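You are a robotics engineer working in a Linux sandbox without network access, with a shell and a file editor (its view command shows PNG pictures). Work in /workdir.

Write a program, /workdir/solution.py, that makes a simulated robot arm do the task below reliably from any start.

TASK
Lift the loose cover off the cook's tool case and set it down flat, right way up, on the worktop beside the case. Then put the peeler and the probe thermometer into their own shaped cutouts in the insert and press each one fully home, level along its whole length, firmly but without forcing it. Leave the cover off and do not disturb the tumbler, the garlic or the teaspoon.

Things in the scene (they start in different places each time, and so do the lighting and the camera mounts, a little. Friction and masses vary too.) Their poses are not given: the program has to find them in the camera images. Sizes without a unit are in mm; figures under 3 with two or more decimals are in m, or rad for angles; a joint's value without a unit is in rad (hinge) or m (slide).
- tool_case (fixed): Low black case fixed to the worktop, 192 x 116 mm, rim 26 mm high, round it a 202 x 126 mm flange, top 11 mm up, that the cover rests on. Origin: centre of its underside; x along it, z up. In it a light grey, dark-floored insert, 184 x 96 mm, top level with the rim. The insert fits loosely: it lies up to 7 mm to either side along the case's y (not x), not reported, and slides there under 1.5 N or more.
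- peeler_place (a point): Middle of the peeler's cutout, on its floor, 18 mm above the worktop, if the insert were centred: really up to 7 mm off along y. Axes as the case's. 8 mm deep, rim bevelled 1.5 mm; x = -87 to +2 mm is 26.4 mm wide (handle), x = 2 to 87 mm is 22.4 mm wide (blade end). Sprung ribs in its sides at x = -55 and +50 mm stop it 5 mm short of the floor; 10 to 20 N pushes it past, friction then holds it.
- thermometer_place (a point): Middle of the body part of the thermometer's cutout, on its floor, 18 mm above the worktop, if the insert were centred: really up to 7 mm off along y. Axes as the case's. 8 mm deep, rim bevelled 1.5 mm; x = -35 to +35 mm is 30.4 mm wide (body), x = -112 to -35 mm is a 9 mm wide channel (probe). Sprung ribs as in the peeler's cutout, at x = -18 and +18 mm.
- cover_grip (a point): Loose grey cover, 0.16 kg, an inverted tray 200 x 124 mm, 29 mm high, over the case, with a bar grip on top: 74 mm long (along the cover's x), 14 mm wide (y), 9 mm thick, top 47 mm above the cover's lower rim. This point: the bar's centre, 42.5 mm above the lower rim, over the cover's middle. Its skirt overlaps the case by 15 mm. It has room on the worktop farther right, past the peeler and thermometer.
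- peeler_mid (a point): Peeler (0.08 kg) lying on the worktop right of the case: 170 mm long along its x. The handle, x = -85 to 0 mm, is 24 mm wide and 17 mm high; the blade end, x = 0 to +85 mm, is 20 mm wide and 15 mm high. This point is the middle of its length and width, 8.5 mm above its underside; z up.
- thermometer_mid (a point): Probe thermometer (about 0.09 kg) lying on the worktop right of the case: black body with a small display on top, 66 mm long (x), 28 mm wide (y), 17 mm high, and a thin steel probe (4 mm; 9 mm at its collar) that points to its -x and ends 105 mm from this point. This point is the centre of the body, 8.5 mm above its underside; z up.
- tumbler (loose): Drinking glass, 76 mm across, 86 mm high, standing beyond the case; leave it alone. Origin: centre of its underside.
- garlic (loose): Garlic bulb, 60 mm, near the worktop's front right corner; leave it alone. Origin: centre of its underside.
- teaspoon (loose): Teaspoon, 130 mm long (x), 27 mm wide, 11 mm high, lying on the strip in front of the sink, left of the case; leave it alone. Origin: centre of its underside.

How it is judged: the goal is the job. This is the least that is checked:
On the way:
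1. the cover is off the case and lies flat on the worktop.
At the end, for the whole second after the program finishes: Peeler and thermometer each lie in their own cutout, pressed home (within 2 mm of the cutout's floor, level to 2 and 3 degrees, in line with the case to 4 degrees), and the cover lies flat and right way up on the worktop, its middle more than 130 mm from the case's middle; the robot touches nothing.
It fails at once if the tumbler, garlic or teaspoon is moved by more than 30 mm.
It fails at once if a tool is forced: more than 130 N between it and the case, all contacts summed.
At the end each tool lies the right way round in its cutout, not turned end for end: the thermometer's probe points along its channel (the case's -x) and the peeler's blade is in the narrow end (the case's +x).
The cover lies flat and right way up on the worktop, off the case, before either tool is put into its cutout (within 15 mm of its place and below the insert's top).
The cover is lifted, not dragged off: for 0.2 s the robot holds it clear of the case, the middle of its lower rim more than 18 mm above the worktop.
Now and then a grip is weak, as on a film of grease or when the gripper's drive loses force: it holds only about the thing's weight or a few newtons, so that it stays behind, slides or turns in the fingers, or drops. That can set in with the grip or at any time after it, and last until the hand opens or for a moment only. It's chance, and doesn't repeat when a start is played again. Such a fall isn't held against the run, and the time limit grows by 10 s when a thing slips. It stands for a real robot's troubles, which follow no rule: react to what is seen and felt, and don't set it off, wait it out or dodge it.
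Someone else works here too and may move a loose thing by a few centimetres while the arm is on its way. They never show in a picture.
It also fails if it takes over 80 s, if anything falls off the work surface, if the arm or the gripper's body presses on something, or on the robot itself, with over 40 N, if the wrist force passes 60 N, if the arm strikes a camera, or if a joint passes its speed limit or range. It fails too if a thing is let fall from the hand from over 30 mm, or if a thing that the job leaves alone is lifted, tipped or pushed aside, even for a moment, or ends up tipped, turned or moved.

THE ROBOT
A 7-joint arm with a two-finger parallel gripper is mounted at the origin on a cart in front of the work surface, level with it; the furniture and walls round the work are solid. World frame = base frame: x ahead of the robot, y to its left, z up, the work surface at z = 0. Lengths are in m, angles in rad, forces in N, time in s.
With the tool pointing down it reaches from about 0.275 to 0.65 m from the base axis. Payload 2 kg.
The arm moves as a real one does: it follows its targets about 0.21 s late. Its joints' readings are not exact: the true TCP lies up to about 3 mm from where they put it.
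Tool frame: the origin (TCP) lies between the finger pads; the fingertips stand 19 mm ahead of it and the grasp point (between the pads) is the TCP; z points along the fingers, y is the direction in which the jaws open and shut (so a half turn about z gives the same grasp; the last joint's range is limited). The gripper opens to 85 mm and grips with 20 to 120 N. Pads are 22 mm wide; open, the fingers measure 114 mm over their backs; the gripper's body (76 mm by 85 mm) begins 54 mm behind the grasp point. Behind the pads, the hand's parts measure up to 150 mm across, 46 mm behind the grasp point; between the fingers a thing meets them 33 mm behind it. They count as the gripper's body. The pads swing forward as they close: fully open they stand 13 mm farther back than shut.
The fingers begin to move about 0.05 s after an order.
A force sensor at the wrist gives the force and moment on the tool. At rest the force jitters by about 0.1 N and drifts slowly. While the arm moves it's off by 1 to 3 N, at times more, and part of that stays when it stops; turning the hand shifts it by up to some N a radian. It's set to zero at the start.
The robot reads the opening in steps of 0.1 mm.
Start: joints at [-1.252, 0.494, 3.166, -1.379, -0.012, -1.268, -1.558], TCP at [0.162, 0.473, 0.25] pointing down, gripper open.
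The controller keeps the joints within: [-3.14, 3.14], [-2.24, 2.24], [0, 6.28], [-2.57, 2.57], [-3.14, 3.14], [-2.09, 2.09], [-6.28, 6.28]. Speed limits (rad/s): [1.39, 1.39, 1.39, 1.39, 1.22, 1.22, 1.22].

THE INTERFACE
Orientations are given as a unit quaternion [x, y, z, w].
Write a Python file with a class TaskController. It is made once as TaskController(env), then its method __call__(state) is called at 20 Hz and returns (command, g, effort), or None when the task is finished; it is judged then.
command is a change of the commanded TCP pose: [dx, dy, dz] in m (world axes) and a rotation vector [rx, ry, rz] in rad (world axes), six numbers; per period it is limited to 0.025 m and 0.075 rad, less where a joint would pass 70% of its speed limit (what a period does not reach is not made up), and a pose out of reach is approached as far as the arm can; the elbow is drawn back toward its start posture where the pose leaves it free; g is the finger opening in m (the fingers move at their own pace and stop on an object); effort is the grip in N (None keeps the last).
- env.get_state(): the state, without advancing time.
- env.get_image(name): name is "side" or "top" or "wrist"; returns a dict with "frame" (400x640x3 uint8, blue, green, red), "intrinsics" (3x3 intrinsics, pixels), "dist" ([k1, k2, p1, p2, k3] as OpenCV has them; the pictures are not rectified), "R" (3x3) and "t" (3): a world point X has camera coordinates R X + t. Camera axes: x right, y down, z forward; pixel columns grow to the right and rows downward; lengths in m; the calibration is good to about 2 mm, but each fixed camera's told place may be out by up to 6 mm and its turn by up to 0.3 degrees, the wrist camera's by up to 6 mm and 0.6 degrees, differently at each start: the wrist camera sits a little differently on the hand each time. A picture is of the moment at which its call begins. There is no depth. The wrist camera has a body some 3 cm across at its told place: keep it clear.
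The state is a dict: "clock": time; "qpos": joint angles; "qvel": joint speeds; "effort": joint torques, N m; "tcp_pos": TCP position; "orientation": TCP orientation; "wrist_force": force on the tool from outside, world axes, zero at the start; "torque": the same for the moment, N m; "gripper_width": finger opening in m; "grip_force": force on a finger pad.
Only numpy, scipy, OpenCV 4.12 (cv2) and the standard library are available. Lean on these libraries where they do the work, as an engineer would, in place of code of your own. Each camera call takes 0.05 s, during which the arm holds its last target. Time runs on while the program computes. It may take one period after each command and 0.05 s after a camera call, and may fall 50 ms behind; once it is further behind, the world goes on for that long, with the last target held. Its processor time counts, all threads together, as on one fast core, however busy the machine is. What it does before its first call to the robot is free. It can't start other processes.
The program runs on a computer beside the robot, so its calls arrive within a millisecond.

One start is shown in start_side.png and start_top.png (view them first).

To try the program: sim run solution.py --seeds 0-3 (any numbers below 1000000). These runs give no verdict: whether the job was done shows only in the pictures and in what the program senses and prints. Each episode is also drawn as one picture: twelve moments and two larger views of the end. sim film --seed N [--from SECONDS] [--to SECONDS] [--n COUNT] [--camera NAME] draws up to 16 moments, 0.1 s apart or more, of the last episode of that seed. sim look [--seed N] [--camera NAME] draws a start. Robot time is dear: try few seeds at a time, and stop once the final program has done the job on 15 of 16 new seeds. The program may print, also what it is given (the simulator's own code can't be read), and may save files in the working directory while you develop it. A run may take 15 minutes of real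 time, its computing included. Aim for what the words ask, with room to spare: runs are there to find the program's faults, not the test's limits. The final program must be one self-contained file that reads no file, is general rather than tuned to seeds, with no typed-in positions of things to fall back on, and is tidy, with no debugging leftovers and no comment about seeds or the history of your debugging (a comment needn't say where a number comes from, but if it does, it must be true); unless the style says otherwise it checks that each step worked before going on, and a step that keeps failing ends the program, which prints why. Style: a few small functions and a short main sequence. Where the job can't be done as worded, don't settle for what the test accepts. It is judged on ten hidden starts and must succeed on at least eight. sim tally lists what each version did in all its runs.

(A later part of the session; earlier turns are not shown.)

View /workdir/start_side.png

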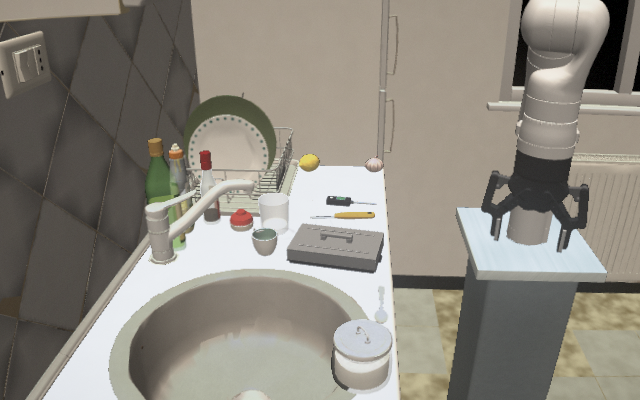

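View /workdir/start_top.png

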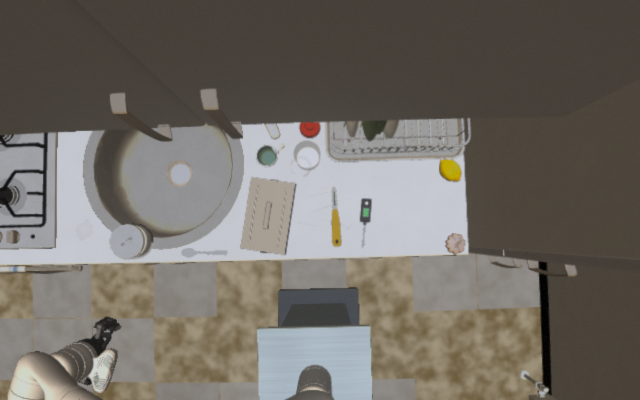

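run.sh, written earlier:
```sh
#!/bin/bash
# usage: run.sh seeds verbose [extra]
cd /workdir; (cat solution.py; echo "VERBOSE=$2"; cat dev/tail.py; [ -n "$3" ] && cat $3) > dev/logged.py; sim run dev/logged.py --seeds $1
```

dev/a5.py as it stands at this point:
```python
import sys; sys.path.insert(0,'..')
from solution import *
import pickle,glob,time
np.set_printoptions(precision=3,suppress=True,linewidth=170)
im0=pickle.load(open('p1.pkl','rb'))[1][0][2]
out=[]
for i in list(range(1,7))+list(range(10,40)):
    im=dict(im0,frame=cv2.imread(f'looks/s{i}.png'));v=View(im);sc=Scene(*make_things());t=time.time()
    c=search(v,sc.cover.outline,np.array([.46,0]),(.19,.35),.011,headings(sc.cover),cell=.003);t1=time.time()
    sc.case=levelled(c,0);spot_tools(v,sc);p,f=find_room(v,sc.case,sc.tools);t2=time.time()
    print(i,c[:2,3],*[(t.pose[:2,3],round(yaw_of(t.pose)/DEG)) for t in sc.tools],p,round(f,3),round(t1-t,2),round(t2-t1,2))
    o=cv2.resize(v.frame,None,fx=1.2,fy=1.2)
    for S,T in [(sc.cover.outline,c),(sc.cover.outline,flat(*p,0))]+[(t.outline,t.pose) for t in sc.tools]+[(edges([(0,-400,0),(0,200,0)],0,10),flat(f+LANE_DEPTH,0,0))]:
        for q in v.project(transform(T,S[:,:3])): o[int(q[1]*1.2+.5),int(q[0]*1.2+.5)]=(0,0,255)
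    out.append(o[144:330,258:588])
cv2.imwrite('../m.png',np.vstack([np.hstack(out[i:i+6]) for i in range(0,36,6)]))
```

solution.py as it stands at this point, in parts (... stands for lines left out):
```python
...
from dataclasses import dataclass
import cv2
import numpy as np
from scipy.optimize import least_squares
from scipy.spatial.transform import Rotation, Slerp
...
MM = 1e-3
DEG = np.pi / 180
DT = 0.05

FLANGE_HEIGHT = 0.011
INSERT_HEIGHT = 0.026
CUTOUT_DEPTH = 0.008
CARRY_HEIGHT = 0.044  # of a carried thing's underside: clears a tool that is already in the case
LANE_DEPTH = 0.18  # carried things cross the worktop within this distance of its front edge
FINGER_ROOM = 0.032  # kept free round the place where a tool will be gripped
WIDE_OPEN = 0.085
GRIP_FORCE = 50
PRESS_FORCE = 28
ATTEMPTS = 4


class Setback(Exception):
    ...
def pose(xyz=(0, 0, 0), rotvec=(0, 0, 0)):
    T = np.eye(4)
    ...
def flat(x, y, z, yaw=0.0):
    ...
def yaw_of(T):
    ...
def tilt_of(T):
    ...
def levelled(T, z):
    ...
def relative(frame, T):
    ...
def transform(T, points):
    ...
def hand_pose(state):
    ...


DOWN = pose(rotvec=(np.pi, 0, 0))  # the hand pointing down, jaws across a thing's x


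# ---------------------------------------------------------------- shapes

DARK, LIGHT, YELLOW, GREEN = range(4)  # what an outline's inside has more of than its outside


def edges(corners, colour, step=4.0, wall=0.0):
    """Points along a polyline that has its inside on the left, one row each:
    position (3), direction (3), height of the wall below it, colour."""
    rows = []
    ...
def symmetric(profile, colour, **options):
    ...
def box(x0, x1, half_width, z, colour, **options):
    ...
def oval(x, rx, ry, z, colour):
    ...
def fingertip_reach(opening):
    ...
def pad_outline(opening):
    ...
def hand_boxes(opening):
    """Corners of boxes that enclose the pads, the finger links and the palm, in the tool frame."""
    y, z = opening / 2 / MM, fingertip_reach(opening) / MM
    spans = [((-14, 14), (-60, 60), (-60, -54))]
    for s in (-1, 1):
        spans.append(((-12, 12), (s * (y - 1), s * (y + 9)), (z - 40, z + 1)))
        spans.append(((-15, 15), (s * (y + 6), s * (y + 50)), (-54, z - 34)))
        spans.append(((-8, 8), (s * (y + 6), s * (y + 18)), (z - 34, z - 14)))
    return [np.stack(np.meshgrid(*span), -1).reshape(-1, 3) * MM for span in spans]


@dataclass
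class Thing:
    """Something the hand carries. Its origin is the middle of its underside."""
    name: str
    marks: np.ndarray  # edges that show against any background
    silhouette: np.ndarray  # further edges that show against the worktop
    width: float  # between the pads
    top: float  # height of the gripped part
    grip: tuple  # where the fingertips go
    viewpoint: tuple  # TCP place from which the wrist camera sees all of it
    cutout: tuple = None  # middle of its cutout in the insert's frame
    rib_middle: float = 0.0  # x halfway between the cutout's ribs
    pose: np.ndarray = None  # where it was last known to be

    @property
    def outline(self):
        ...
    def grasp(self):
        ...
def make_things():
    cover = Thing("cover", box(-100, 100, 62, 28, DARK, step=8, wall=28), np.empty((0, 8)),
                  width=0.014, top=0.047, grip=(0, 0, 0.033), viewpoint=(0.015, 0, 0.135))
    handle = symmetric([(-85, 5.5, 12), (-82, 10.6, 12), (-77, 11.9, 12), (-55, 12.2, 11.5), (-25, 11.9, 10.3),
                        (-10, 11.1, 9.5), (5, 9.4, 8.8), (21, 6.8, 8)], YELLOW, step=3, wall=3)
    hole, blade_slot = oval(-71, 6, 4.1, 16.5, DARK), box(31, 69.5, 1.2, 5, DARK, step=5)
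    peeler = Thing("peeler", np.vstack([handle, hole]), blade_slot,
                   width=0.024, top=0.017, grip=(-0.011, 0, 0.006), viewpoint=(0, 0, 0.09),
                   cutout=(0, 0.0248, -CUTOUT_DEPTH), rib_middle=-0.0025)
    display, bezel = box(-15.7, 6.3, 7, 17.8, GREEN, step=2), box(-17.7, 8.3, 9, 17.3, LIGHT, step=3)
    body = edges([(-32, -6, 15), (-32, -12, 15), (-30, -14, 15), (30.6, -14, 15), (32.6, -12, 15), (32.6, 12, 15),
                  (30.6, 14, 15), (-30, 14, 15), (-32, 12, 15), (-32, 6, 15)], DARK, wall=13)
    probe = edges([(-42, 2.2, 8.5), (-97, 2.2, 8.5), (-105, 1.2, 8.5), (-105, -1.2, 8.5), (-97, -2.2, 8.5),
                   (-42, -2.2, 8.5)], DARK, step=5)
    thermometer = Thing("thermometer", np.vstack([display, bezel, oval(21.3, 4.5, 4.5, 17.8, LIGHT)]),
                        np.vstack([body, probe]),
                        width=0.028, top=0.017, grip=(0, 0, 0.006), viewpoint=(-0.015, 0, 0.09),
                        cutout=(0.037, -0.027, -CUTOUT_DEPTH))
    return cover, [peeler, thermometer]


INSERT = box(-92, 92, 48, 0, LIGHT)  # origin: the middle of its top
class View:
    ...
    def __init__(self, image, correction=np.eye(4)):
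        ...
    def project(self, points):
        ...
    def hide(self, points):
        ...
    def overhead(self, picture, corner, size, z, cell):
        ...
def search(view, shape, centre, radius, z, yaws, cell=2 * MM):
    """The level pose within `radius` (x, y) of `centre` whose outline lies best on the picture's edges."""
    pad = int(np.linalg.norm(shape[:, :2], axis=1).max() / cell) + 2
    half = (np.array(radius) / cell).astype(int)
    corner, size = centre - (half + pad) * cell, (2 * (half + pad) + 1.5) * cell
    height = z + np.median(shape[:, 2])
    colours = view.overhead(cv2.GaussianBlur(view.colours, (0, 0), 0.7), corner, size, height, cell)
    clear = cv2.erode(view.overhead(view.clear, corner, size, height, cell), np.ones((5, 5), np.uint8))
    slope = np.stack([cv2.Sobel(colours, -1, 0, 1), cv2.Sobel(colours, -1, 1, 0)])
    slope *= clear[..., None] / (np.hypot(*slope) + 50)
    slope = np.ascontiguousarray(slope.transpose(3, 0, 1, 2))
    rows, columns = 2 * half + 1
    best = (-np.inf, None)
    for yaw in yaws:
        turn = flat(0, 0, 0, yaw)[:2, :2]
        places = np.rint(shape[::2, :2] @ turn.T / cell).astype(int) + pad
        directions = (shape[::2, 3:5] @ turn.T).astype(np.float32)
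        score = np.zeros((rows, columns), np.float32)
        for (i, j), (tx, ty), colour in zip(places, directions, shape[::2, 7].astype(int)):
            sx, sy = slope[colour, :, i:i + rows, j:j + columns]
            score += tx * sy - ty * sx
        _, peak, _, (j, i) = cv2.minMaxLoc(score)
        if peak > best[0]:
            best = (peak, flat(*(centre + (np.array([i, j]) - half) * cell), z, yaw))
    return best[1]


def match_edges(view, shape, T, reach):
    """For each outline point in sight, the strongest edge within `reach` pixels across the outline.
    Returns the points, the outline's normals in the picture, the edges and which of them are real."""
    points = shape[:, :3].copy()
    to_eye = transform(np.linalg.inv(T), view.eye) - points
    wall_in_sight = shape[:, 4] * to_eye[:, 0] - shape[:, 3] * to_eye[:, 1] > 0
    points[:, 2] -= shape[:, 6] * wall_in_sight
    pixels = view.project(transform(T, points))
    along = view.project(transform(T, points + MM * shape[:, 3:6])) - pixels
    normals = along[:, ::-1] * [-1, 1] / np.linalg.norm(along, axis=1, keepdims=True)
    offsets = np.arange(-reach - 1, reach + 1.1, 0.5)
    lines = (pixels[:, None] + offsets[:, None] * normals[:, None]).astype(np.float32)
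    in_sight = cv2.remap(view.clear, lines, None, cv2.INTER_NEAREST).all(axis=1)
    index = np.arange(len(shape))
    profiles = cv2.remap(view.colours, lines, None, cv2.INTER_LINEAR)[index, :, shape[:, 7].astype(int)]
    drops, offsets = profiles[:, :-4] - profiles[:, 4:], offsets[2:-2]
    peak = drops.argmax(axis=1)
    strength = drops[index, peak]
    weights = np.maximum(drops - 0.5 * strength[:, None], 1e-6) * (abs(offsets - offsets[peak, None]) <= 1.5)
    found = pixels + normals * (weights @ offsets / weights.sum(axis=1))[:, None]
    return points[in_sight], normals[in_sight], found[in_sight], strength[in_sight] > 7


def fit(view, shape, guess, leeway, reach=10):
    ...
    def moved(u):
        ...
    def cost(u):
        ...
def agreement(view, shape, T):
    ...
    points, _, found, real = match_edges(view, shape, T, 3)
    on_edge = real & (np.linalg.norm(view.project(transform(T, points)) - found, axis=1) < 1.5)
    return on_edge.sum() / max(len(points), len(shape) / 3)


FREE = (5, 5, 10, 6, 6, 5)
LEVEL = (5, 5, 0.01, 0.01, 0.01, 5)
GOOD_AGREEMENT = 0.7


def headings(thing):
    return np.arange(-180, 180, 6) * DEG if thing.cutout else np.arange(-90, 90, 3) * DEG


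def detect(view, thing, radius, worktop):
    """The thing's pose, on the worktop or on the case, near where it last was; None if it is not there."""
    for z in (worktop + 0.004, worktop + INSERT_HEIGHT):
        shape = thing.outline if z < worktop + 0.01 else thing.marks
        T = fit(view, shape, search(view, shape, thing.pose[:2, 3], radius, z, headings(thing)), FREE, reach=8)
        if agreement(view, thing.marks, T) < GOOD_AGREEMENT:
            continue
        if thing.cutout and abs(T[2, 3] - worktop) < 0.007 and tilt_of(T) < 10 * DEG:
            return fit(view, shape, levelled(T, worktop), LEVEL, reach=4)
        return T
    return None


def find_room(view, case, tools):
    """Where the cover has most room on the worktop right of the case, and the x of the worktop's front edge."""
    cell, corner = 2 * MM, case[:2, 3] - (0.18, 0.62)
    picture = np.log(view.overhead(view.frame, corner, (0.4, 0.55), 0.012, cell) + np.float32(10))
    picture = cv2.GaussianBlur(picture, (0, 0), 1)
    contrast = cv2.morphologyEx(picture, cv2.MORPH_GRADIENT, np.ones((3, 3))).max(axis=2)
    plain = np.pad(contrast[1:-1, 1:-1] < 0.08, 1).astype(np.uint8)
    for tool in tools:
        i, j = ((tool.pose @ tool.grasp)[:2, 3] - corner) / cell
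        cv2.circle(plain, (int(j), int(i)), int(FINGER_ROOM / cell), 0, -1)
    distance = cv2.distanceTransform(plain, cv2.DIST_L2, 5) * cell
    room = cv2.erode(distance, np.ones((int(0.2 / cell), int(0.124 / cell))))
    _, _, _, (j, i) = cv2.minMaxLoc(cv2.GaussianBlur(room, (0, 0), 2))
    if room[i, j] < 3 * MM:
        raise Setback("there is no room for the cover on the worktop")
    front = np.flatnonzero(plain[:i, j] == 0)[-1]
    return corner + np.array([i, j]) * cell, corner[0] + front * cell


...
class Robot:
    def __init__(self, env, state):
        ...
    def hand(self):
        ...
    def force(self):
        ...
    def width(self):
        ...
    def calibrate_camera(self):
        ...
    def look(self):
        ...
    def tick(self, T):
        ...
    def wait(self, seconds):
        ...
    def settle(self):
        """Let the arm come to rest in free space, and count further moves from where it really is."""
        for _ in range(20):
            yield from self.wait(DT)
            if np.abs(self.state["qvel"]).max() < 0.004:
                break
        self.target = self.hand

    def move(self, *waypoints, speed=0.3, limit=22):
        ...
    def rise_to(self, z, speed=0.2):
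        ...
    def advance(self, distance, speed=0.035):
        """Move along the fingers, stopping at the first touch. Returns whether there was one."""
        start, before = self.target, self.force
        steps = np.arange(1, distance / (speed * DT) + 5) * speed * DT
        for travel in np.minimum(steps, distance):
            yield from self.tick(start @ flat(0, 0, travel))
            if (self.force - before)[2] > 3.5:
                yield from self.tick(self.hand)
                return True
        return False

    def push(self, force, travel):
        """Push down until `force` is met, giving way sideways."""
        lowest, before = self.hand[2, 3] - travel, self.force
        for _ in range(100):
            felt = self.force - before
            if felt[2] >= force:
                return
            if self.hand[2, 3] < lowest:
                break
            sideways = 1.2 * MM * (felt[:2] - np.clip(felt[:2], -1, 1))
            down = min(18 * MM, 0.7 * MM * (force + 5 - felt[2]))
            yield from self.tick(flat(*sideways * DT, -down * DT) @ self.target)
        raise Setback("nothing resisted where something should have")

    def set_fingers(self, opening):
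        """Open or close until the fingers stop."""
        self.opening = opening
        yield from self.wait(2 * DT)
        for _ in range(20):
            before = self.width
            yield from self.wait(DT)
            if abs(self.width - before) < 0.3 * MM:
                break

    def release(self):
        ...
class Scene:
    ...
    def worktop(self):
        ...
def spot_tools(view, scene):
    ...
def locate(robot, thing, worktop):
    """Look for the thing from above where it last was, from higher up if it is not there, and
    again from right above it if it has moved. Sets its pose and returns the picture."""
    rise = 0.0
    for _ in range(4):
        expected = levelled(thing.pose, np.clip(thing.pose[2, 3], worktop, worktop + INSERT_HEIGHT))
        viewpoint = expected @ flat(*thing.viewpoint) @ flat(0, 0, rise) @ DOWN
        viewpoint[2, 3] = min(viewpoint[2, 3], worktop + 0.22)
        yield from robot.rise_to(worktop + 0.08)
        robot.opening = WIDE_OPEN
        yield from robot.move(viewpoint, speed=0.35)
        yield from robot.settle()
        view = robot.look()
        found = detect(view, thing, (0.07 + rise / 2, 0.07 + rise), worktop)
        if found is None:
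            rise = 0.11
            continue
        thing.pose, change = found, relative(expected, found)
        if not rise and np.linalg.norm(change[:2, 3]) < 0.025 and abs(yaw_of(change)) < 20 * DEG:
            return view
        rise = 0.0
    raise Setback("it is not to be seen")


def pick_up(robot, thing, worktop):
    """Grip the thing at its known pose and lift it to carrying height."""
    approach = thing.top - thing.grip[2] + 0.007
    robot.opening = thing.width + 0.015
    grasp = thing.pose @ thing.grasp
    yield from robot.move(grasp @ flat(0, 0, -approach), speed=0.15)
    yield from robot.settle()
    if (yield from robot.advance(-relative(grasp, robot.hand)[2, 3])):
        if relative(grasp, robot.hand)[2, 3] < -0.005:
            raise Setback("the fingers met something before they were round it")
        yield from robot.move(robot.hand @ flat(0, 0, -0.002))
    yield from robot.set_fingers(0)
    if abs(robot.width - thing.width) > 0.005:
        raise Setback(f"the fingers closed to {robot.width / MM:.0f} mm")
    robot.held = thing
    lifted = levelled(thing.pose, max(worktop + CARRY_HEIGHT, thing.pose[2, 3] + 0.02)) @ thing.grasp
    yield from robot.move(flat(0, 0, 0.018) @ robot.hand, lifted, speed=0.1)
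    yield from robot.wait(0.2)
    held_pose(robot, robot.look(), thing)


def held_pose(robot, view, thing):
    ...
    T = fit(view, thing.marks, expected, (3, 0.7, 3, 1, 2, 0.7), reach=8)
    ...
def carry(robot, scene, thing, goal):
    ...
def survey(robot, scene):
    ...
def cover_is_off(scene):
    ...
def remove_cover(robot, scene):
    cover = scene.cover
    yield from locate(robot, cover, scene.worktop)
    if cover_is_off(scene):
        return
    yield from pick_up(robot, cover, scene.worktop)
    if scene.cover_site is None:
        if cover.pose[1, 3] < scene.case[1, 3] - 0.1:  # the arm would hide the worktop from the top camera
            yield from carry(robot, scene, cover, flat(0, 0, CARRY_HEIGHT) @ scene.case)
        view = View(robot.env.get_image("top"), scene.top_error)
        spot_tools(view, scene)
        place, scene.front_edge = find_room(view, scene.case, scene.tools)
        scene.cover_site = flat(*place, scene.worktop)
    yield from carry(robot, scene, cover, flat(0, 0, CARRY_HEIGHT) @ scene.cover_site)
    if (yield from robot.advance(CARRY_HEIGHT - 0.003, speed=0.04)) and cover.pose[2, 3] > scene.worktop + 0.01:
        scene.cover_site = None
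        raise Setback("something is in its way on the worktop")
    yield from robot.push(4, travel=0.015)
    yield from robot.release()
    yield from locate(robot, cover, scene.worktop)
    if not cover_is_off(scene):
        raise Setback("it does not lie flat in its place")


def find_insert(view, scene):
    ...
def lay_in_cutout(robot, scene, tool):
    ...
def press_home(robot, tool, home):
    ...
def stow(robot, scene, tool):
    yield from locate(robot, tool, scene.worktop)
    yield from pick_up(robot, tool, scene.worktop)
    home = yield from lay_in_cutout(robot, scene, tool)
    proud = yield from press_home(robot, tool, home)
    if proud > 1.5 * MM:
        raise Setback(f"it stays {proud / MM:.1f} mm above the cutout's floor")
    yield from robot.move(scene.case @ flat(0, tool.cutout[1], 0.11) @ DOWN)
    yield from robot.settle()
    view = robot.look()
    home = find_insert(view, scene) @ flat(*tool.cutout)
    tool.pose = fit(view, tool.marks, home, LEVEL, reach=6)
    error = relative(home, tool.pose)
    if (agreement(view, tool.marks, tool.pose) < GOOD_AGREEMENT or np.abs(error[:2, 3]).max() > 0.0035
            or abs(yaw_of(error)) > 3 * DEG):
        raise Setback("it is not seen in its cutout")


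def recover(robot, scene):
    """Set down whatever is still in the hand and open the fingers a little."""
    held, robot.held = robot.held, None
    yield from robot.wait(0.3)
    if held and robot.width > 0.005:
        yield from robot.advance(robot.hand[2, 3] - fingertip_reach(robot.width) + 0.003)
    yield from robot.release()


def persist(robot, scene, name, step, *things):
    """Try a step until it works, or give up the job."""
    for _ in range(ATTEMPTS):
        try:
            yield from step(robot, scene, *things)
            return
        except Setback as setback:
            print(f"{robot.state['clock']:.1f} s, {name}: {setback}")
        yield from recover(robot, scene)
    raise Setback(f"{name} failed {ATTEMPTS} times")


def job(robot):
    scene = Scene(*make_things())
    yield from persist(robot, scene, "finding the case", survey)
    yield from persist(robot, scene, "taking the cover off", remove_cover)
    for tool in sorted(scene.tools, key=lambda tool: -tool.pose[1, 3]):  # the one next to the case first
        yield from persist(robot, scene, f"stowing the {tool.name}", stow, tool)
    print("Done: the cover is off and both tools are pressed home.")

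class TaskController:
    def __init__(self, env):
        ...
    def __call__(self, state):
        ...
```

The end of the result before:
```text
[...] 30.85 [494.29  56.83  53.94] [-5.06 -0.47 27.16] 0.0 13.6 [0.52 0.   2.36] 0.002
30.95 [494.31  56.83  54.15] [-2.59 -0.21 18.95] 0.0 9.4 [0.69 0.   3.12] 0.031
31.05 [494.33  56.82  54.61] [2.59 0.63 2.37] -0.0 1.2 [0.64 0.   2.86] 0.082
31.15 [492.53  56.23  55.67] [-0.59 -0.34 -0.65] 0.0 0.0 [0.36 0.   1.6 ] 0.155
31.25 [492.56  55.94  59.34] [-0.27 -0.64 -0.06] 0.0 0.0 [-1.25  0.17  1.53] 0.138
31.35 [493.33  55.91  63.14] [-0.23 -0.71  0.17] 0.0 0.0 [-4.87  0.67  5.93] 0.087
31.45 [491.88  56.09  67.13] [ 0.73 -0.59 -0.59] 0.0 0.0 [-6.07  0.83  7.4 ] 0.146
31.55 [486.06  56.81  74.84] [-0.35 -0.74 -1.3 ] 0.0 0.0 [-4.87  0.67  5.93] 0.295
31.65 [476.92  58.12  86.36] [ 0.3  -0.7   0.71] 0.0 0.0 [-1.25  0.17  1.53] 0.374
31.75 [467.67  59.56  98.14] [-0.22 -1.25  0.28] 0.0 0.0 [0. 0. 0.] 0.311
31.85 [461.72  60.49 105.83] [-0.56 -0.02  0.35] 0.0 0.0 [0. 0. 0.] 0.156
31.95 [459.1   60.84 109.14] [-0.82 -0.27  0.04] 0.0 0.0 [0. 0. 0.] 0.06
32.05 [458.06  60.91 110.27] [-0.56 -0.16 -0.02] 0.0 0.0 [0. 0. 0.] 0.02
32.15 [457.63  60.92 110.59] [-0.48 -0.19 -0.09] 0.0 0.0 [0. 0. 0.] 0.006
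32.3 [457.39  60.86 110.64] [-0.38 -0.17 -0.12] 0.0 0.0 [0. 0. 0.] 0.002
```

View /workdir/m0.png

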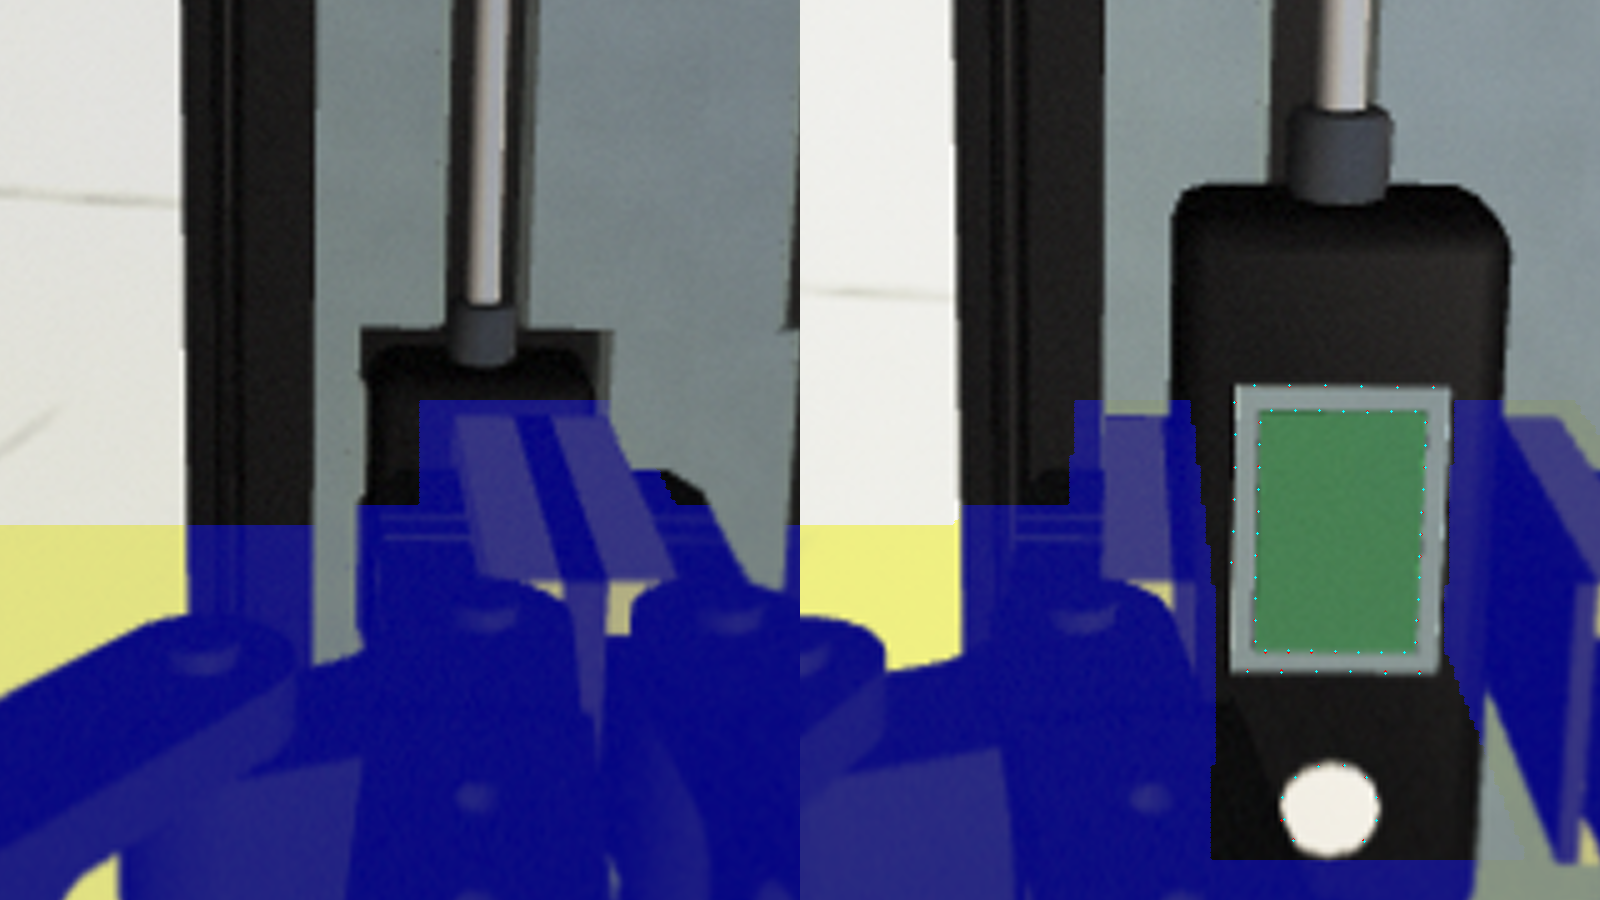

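```bash
cd /workdir; python3 - <<'E'
s=open('solution.py').read()
def rep(a,b,n=1):
    global s
    assert s.count(a)>=1,a
    s=s.replace(a,b)
rep('''DARK, LIGHT, YELLOW, GREEN = range(4)  # what an outline's inside has more of than its outside''',
'''# What an outline's inside has more of than its outside; GREY is mostly darker, but may be lighter.
DARK, LIGHT, YELLOW, GREEN, GREY = range(5)''')
rep("shape[::2, 7].astype(int))","shape[::2, 7].astype(int) % GREY)")
rep("[index, :, shape[:, 7].astype(int)]","[index, :, shape[:, 7].astype(int) % GREY]")
rep("    peak = drops.argmax","    drops = np.where(shape[:, 7:] == GREY, abs(drops), drops)\n    peak = drops.argmax")
rep("62, 28, DARK, step=8","62, 28, GREY, step=8")
rep("GOOD_AGREEMENT = 0.7","GOOD_AGREEMENT = 0.65")
rep('''            yield from self.wait(DT)
            if np.abs(self.state["qvel"]).max() < 0.004:
                break
''','''            before = self.hand
            yield from self.wait(DT)
            change = relative(before, self.hand)
            if np.linalg.norm(change[:3, 3]) < 0.1 * MM and abs(yaw_of(change)) < 0.03 * DEG:
                break
''')
rep("before)[2] > 3.5","before)[2] > 5")
rep("thing.width + 0.015","thing.width + 0.012")
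rep('''    yield from robot.move(scene.case @ flat(0, tool.cutout[1], 0.11) @ DOWN)
''','''    robot.opening = WIDE_OPEN
    yield from robot.move(scene.case @ flat(0, tool.cutout[1], 0.11) @ DOWN)
''')
rep("FINGER_ROOM = 0.032  # kept free round the place where a tool will be gripped\n","COVER_MARGIN = 0.015  # kept between the cover and its neighbours on the worktop\n")
a=s.index("def find_room");b=s.index("    cell, corner = 2 * MM")
s=s[:a]+'''def find_room(view, case):
    """The place farthest right of the case, and so of the tools, where the worktop is bare for the cover.
    Also returns the x of the worktop's front edge."""
'''+s[b:]
a=s.index("    for tool in tools:\n        i, j");b=s.index("    front = np.flat")
s=s[:a]+'''    distance = cv2.distanceTransform(plain, cv2.DIST_L2, 5) * cell
    room = cv2.erode(distance, np.ones((int(0.2 / cell), int(0.124 / cell))))
    if room.max() < 4 * MM:
        raise Setback("there is no room for the cover on the worktop")
    roomy = room >= min(COVER_MARGIN, room.max())
    j = np.flatnonzero(roomy.any(axis=0))[0]
    rows = np.flatnonzero(roomy[:, j])
    i = rows[len(rows) // 2]
'''+s[b:]
rep("find_room(view, scene.case, scene.tools)","find_room(view, scene.case)")
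rep('''        if thing.cutout and abs(T[2, 3] - worktop) < 0.007 and tilt_of(T) < 10 * DEG:
            return fit(view, shape, levelled(T, worktop), LEVEL, reach=4)
''','''        if thing.cutout and tilt_of(T) < 6 * DEG:  # a tool is too small to show so slight a tilt
            z = worktop if T[2, 3] < worktop + 0.007 else T[2, 3]
            return fit(view, shape, levelled(T, z), LEVEL, reach=4)
''')
rep("    pose: np.ndarray = None  # where it was last known to be\n","    pose: np.ndarray = None  # where it was last known to be\n    refuge: np.ndarray = None  # where it last lay flat on the worktop\n")
rep('''    yield from locate(robot, tool, scene.worktop)
''','''    yield from locate(robot, tool, scene.worktop)
    if tool.pose[2, 3] < scene.worktop + 0.003:
        tool.refuge = tool.pose
''')
a=s.index("def recover");b=s.index("def job")
s=s[:a]+'''def recover(robot, scene):
    """Set down whatever is still in the hand, a tool on the open worktop, and let go."""
    yield from robot.wait(0.2)
    thing = robot.held
    if thing:
        if thing.refuge is not None:
            yield from carry(robot, scene, thing, flat(0, 0, CARRY_HEIGHT) @ thing.refuge)
        yield from robot.advance(thing.pose[2, 3] - scene.worktop + 0.003)
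    yield from robot.release()


def persist(robot, scene, name, step, *things):
    """Try a step until it works, or give up the job."""
    for attempt in range(ATTEMPTS):
        try:
            if attempt:
                yield from recover(robot, scene)
            return (yield from step(robot, scene, *things))
        except Setback as setback:
            print(f"{robot.state['clock']:.1f} s, {name}: {setback}")
    raise Setback(f"{name} failed {ATTEMPTS} times")


'''+s[b:]
open('solution.py','w').write(s)
E
sed -i 's/find_room(v,sc.case,sc.tools)/find_room(v,sc.case)/' dev/a5.py
cat > dev/touch.py <<'E'
_job=job
_Scene=Scene
SC=[]
def Scene(*a):
    SC.append(_Scene(*a)); return SC[0]
def job(robot):
    yield from _job(robot)
    sc=SC[0]; ins=find_insert(robot.look(),sc); robot.opening=0
    for name,x,y,h in (('insert',-.03,-.004,0),('pe-74',-.074,.0248,.009),('pe-12',-.012,.0248,.009),('pe+74',.074,.0248,.007),('th+12',.037+.022,-.027,.009),('th-22',.037-.022,-.027,.009)):
        T=ins@flat(x,y,h+fingertip_reach(0))@DOWN
        yield from robot.move(flat(0,0,.014-h)@T); yield from robot.settle()
        yield from robot.advance(.012-h); yield from robot.push(3,.02); yield from robot.wait(.2)
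        print('touch',name,round((robot.hand[2,3]-T[2,3])*1e3,2),robot.force)
        yield from robot.move(flat(0,0,.014-h)@T)
E
(cd dev; python3 a5.py | tail -3); dev/run.sh 2-4 1 dev/touch.py
```

View /workdir/m.png

```text
37 [0.445 0.093] (array([ 0.423, -0.163]), -6) (array([ 0.423, -0.073]), -6) [ 0.449 -0.289] 0.307 0.08 0.16
38 [0.433 0.069] (array([ 0.431, -0.093]), 6) (array([ 0.435, -0.177]), -6) [ 0.425 -0.301] 0.305 0.07 0.16
39 [0.46  0.078] (array([ 0.454, -0.182]), -6) (array([ 0.466, -0.084]), 0) [ 0.456 -0.3  ] 0.338 0.08 0.16
seed 2: ran (56.33 s, 0.12 s of it while the program computed)
  peaks (forces smoothed over 0.04 s; joint_speed as a share of its limit): {'wrist_N': 29.29, 'joint_speed': 0.61}; upsets: ['peeler was moved 19 mm at 8.7 s']
  printed:
     3.60 detect cover [461.32  87.46  11.28] [ 0.44 -0.14 -9.11] [np.float64(0.97)]
     3.60 mount [ 5.72 -1.61  0.69] [0.   0.   0.41] top [ 4.68 -3.46  0.  ] [0. 0. 0.]
     4.30 detect cover [461.31  87.53  11.24] [ 0.54 -0.17 -9.14] [np.float64(0.96)]
     7.55 held cover [ 0.09 -0.04 -0.53] [0.36 0.02 0.08] [np.float64(0.95)] 12.4 52
     7.55 room [ 465.32 -284.54] 0.34931699045116266
    13.91 detect cover [ 465.68 -283.96    0.4 ] [ 0.57 -0.19  0.08] [np.float64(0.96)]
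    15.56 detect thermometer [473.56 -72.75   0.28] [ 0.   -0.   13.63] [np.float64(1.0)]
    18.82 held thermometer [ 0.63  0.11 -1.7 ] [-0.05 -0.58  0.06] [np.float64(1.0)] 26.5 53
    20.93 held thermometer [ 0.51  0.07 -1.6 ] [-0.04 -0.45  0.06] [np.float64(1.0)] 26.5 53
    20.93 insert [461.28  88.27  26.79] [ 0.    0.   -9.11] rel [-0.17  0.8  26.51] [0. 0. 0.] [np.float64(0.99)]
    23.82 laid [-0.21 -0.11  4.1 ] [-0.01 -0.04 -0.1 ]
    27.1 proud thermometer -0.73
    28.12 insert [461.55  89.85  26.89] [ 0.    0.   -9.12] rel [-0.15  2.4  26.62] [ 0.  0. -0.] [np.float64(1.0)]
    28.12 stowed [0.18 2.3  0.62] [-0.    0.    0.06] [np.float64(1.0)]
    29.77 detect peeler [ 492.33 -174.02    0.28] [-0.  -0.  -1.7] [np.float64(0.98)]
    32.92 held peeler [ 0.12  0.27 -2.17] [ 0.09 -0.46 -0.09] [np.float64(1.0)] 23.5 53
    35.23 held peeler [-0.15  0.2  -1.41] [-0.05 -0.07  0.07] [np.float64(1.0)] 23.5 53
    35.23 insert [461.5   89.88  26.37] [ 0.    0.   -9.11] rel [-0.2   2.43 26.09] [0.   0.   0.01] [np.float64(1.0)]
    37.67 laid [ 0.48 -0.04  4.54] [ 0.   -0.03 -0.1 ]
    40.8 proud peeler 0.13
    41.67 insert [461.86  92.17  26.1 ] [ 0.    0.   -9.09] rel [-0.21  4.74 25.83] [0.   0.   0.02] [np.float64(1.0)]
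    41.67 stowed [ 0.83  4.91 -0.17] [ 0.   -0.    0.08] [np.float64(1.0)]
    Done: the cover is off and both tools are pressed home.
    41.67 insert [461.86  92.17  26.1 ] [ 0.   0.  -9.1] rel [-0.21  4.74 25.82] [0.   0.   0.01] [np.float64(1.0)]
    touch insert 0.44 [-2.38 -0.74  6.1 ]
    touch pe-74 0.8 [-2.34 -0.84  6.48]
    touch pe-12 0.98 [-2.35 -0.65  5.3 ]
    touch pe+74 0.45 [-2.54 -0.38  4.71]
    touch th+12 0.65 [-2.46 -0.45  4.91]
    touch th-22 0.52 [-2.65 -0.56  5.67]
    dev/logs/001_1710_24649.pkl
seed 3: ran (59.8 s, 0.25 s of it while the program computed)
  peaks (forces smoothed over 0.04 s; joint_speed as a share of its limit): {'wrist_N': 29.8, 'joint_speed': 0.51}; upsets: ['peeler was moved 25 mm at 2.6 s']
  printed:
     3.23 detect cover [457.32  82.98  11.31] [-0.04 -0.24  2.01] [np.float64(0.97)]
     3.23 mount [ 0.92 -0.8  -2.52] [0. 0. 0.] top [-0.32 -7.98  0.  ] [0. 0. 0.]
     3.98 detect cover [457.31  83.04  11.38] [-0.3  -0.19  2.02] [np.float64(1.0)]
     7.23 held cover [ 0.16  0.12 -0.49] [ 0.15 -0.15 -0.04] [np.float64(0.9)] 12.4 52
     7.23 room [ 469.32 -285.02] 0.3493159821298619
    13.55 detect cover [ 469.6  -285.33    0.5 ] [-0.16 -0.24 -0.04] [np.float64(1.0)]
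    15.20 detect thermometer [457.58 -75.89   0.31] [-0.   -0.   -6.04] [np.float64(1.0)]
    17.9 s, stowing the thermometer: it slipped out of the fingers
    19.65 detect thermometer [457.52 -76.07   0.31] [-0.   -0.   -6.09] [np.float64(1.0)]
    23.05 held thermometer [ 0.27  0.07 -1.27] [-0.18 -0.42 -0.08] [np.float64(0.97)] 26.5 53
    24.65 held thermometer [ 0.25  0.05 -1.28] [-0.16 -0.33 -0.04] [np.float64(0.97)] 26.5 53
    24.65 insert [457.09  77.51  26.34] [0.   0.   2.01] rel [-0.42 -5.45 26.03] [0. 0. 0.] [np.float64(0.97)]
    27.50 laid [0.14 0.18 4.53] [ 0.02 -0.06  0.02]
    30.9 proud thermometer -0.29
    31.85 insert [457.24  77.47  26.62] [0.   0.   2.07] rel [-0.27 -5.5  26.32] [0.   0.   0.06] [np.float64(1.0)]
    31.85 stowed [ 0.31 -5.37  0.32] [0.  0.  0.1] [np.float64(1.0)]
    33.35 detect peeler [ 460.67 -137.95    0.31] [ 0.   -0.   -1.86] [np.float64(1.0)]
    36.50 held peeler [-0.19  0.15 -1.96] [-0.24 -0.42 -0.09] [np.float64(1.0)] 23.5 52
    38.50 held peeler [-0.29 -0.24 -0.11] [-0.29 -0.31 -0.16] [np.float64(1.0)] 23.5 52
    38.50 insert [456.91  77.79  26.44] [0.   0.   1.99] rel [-0.59 -5.16 26.13] [ 0.    0.   -0.02] [np.float64(1.0)]
    40.85 laid [0.62 0.26 4.49] [ 0.01 -0.05  0.12]
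    43.9 proud peeler 0.05
    44.75 insert [457.1   78.34  26.4 ] [0.   0.   2.03] rel [-0.38 -4.63 26.1 ] [0.   0.   0.02] [np.float64(1.0)]
    44.75 stowed [ 0.8  -4.45  0.1 ] [-0.   -0.    0.01] [np.float64(1.0)]
    Done: the cover is off and both tools are pressed home.
    44.75 insert [457.12  78.33  26.42] [0.   0.   2.01] rel [-0.36 -4.64 26.12] [0. 0. 0.] [np.float64(1.0)]
    touch insert 0.1 [-1.77 -0.81  5.81]
    touch pe-74 0.43 [-1.71 -0.86  6.55]
    touch pe-12 0.65 [-2.03 -0.82  5.84]
    touch pe+74 0.09 [-2.1  -0.7   4.66]
    touch th+12 0.35 [-2.07 -0.61  4.75]
    touch th-22 0.2 [-1.94 -0.6   5.56]
    dev/logs/003_1712_34640.pkl
seed 4: ran (57.31 s, 0.06 s of it while the program computed)
  peaks (forces smoothed over 0.04 s; joint_speed as a share of its limit): {'wrist_N': 28.81, 'joint_speed': 0.7}
  printed:
     3.66 detect cover [478.79  97.46  11.31] [ 0.4  -0.34 -9.43] [np.float64(1.0)]
     3.66 mount [-0.31 -0.67  4.55] [-0.    0.   -0.22] top [-3.79 -1.46  0.  ] [0. 0. 0.]
     4.31 detect cover [478.71  97.42  11.46] [ 0.28 -0.34 -9.44] [np.float64(1.0)]
     7.56 held cover [-0.32 -0.2  -0.57] [-0.17 -0.03  0.02] [np.float64(1.0)] 12.4 52
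     7.56 room [ 464.79 -280.54] 0.3467861342682719
    13.91 detect cover [ 465.12 -280.62    0.59] [ 0.07 -0.41 -0.  ] [np.float64(1.0)]
    15.56 detect peeler [472.12 -65.59   0.31] [ 0.   -0.   -1.78] [np.float64(1.0)]
    18.71 held peeler [-0.11  0.26 -2.25] [-0.14 -0.8  -0.05] [np.float64(1.0)] 23.5 52
    20.61 held peeler [-0.31 -0.   -0.9 ] [-0.19 -0.44 -0.06] [np.float64(1.0)] 23.5 52
    20.61 insert [478.6   99.05  26.27] [ 0.    0.   -9.43] rel [-0.44  1.54 25.96] [0. 0. 0.] [np.float64(1.0)]
    23.01 laid [0.75 0.3  4.79] [ 0.02 -0.05  0.04]
    26.3 proud peeler 0.24
    27.21 insert [479.11 101.36  26.33] [ 0.    0.   -9.42] rel [-0.32  3.9  26.02] [0.   0.   0.01] [np.float64(1.0)]
    27.21 stowed [1.15 4.09 0.02] [-0.   -0.    0.08] [np.float64(1.0)]
    29.06 detect thermometer [ 478.23 -154.69    0.31] [ 0.   -0.   13.62] [np.float64(1.0)]
    32.31 held thermometer [-0.2   0.07 -0.8 ] [-0.08 -0.29  0.05] [np.float64(1.0)] 26.5 53
    34.86 held thermometer [-0.19  0.03 -0.83] [-0.07 -0.29  0.02] [np.float64(1.0)] 26.5 53
    34.86 insert [479.02 101.22  26.25] [ 0.    0.   -9.37] rel [-0.38  3.76 25.94] [0.   0.   0.06] [np.float64(0.97)]
    37.71 laid [0.64 0.   4.45] [-0.   -0.07 -0.05]
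    41.3 proud thermometer -0.22
    42.31 insert [479.39 102.65  26.27] [ 0.    0.   -9.38] rel [-0.25  5.22 25.96] [0.   0.   0.05] [np.float64(1.0)]
    42.31 stowed [ 0.48  5.15 -0.04] [-0.    0.    0.11] [np.float64(1.0)]
    Done: the cover is off and both tools are pressed home.
    42.31 insert [479.4  102.62  26.28] [ 0.    0.   -9.39] rel [-0.24  5.19 25.97] [0.   0.   0.05] [np.float64(1.0)]
    touch insert 0.3 [-1.77  0.47  5.39]
    touch pe-74 0.67 [-1.76  0.18  6.22]
    touch pe-12 0.85 [-1.71  0.35  5.41]
    touch pe+74 0.33 [-1.78  0.37  4.4 ]
    touch th+12 0.52 [-1.91  0.43  4.96]
    touch th-22 0.41 [-1.71  0.55  4.78]
    dev/logs/002_1713_26369.pkl
seed 2 drawn, picture: /workdir/pics/film_7_2.png
seed 3 drawn, picture: /workdir/pics/film_7_3.png
seed 4 drawn, picture: /workdir/pics/film_7_4.png
3 run
```

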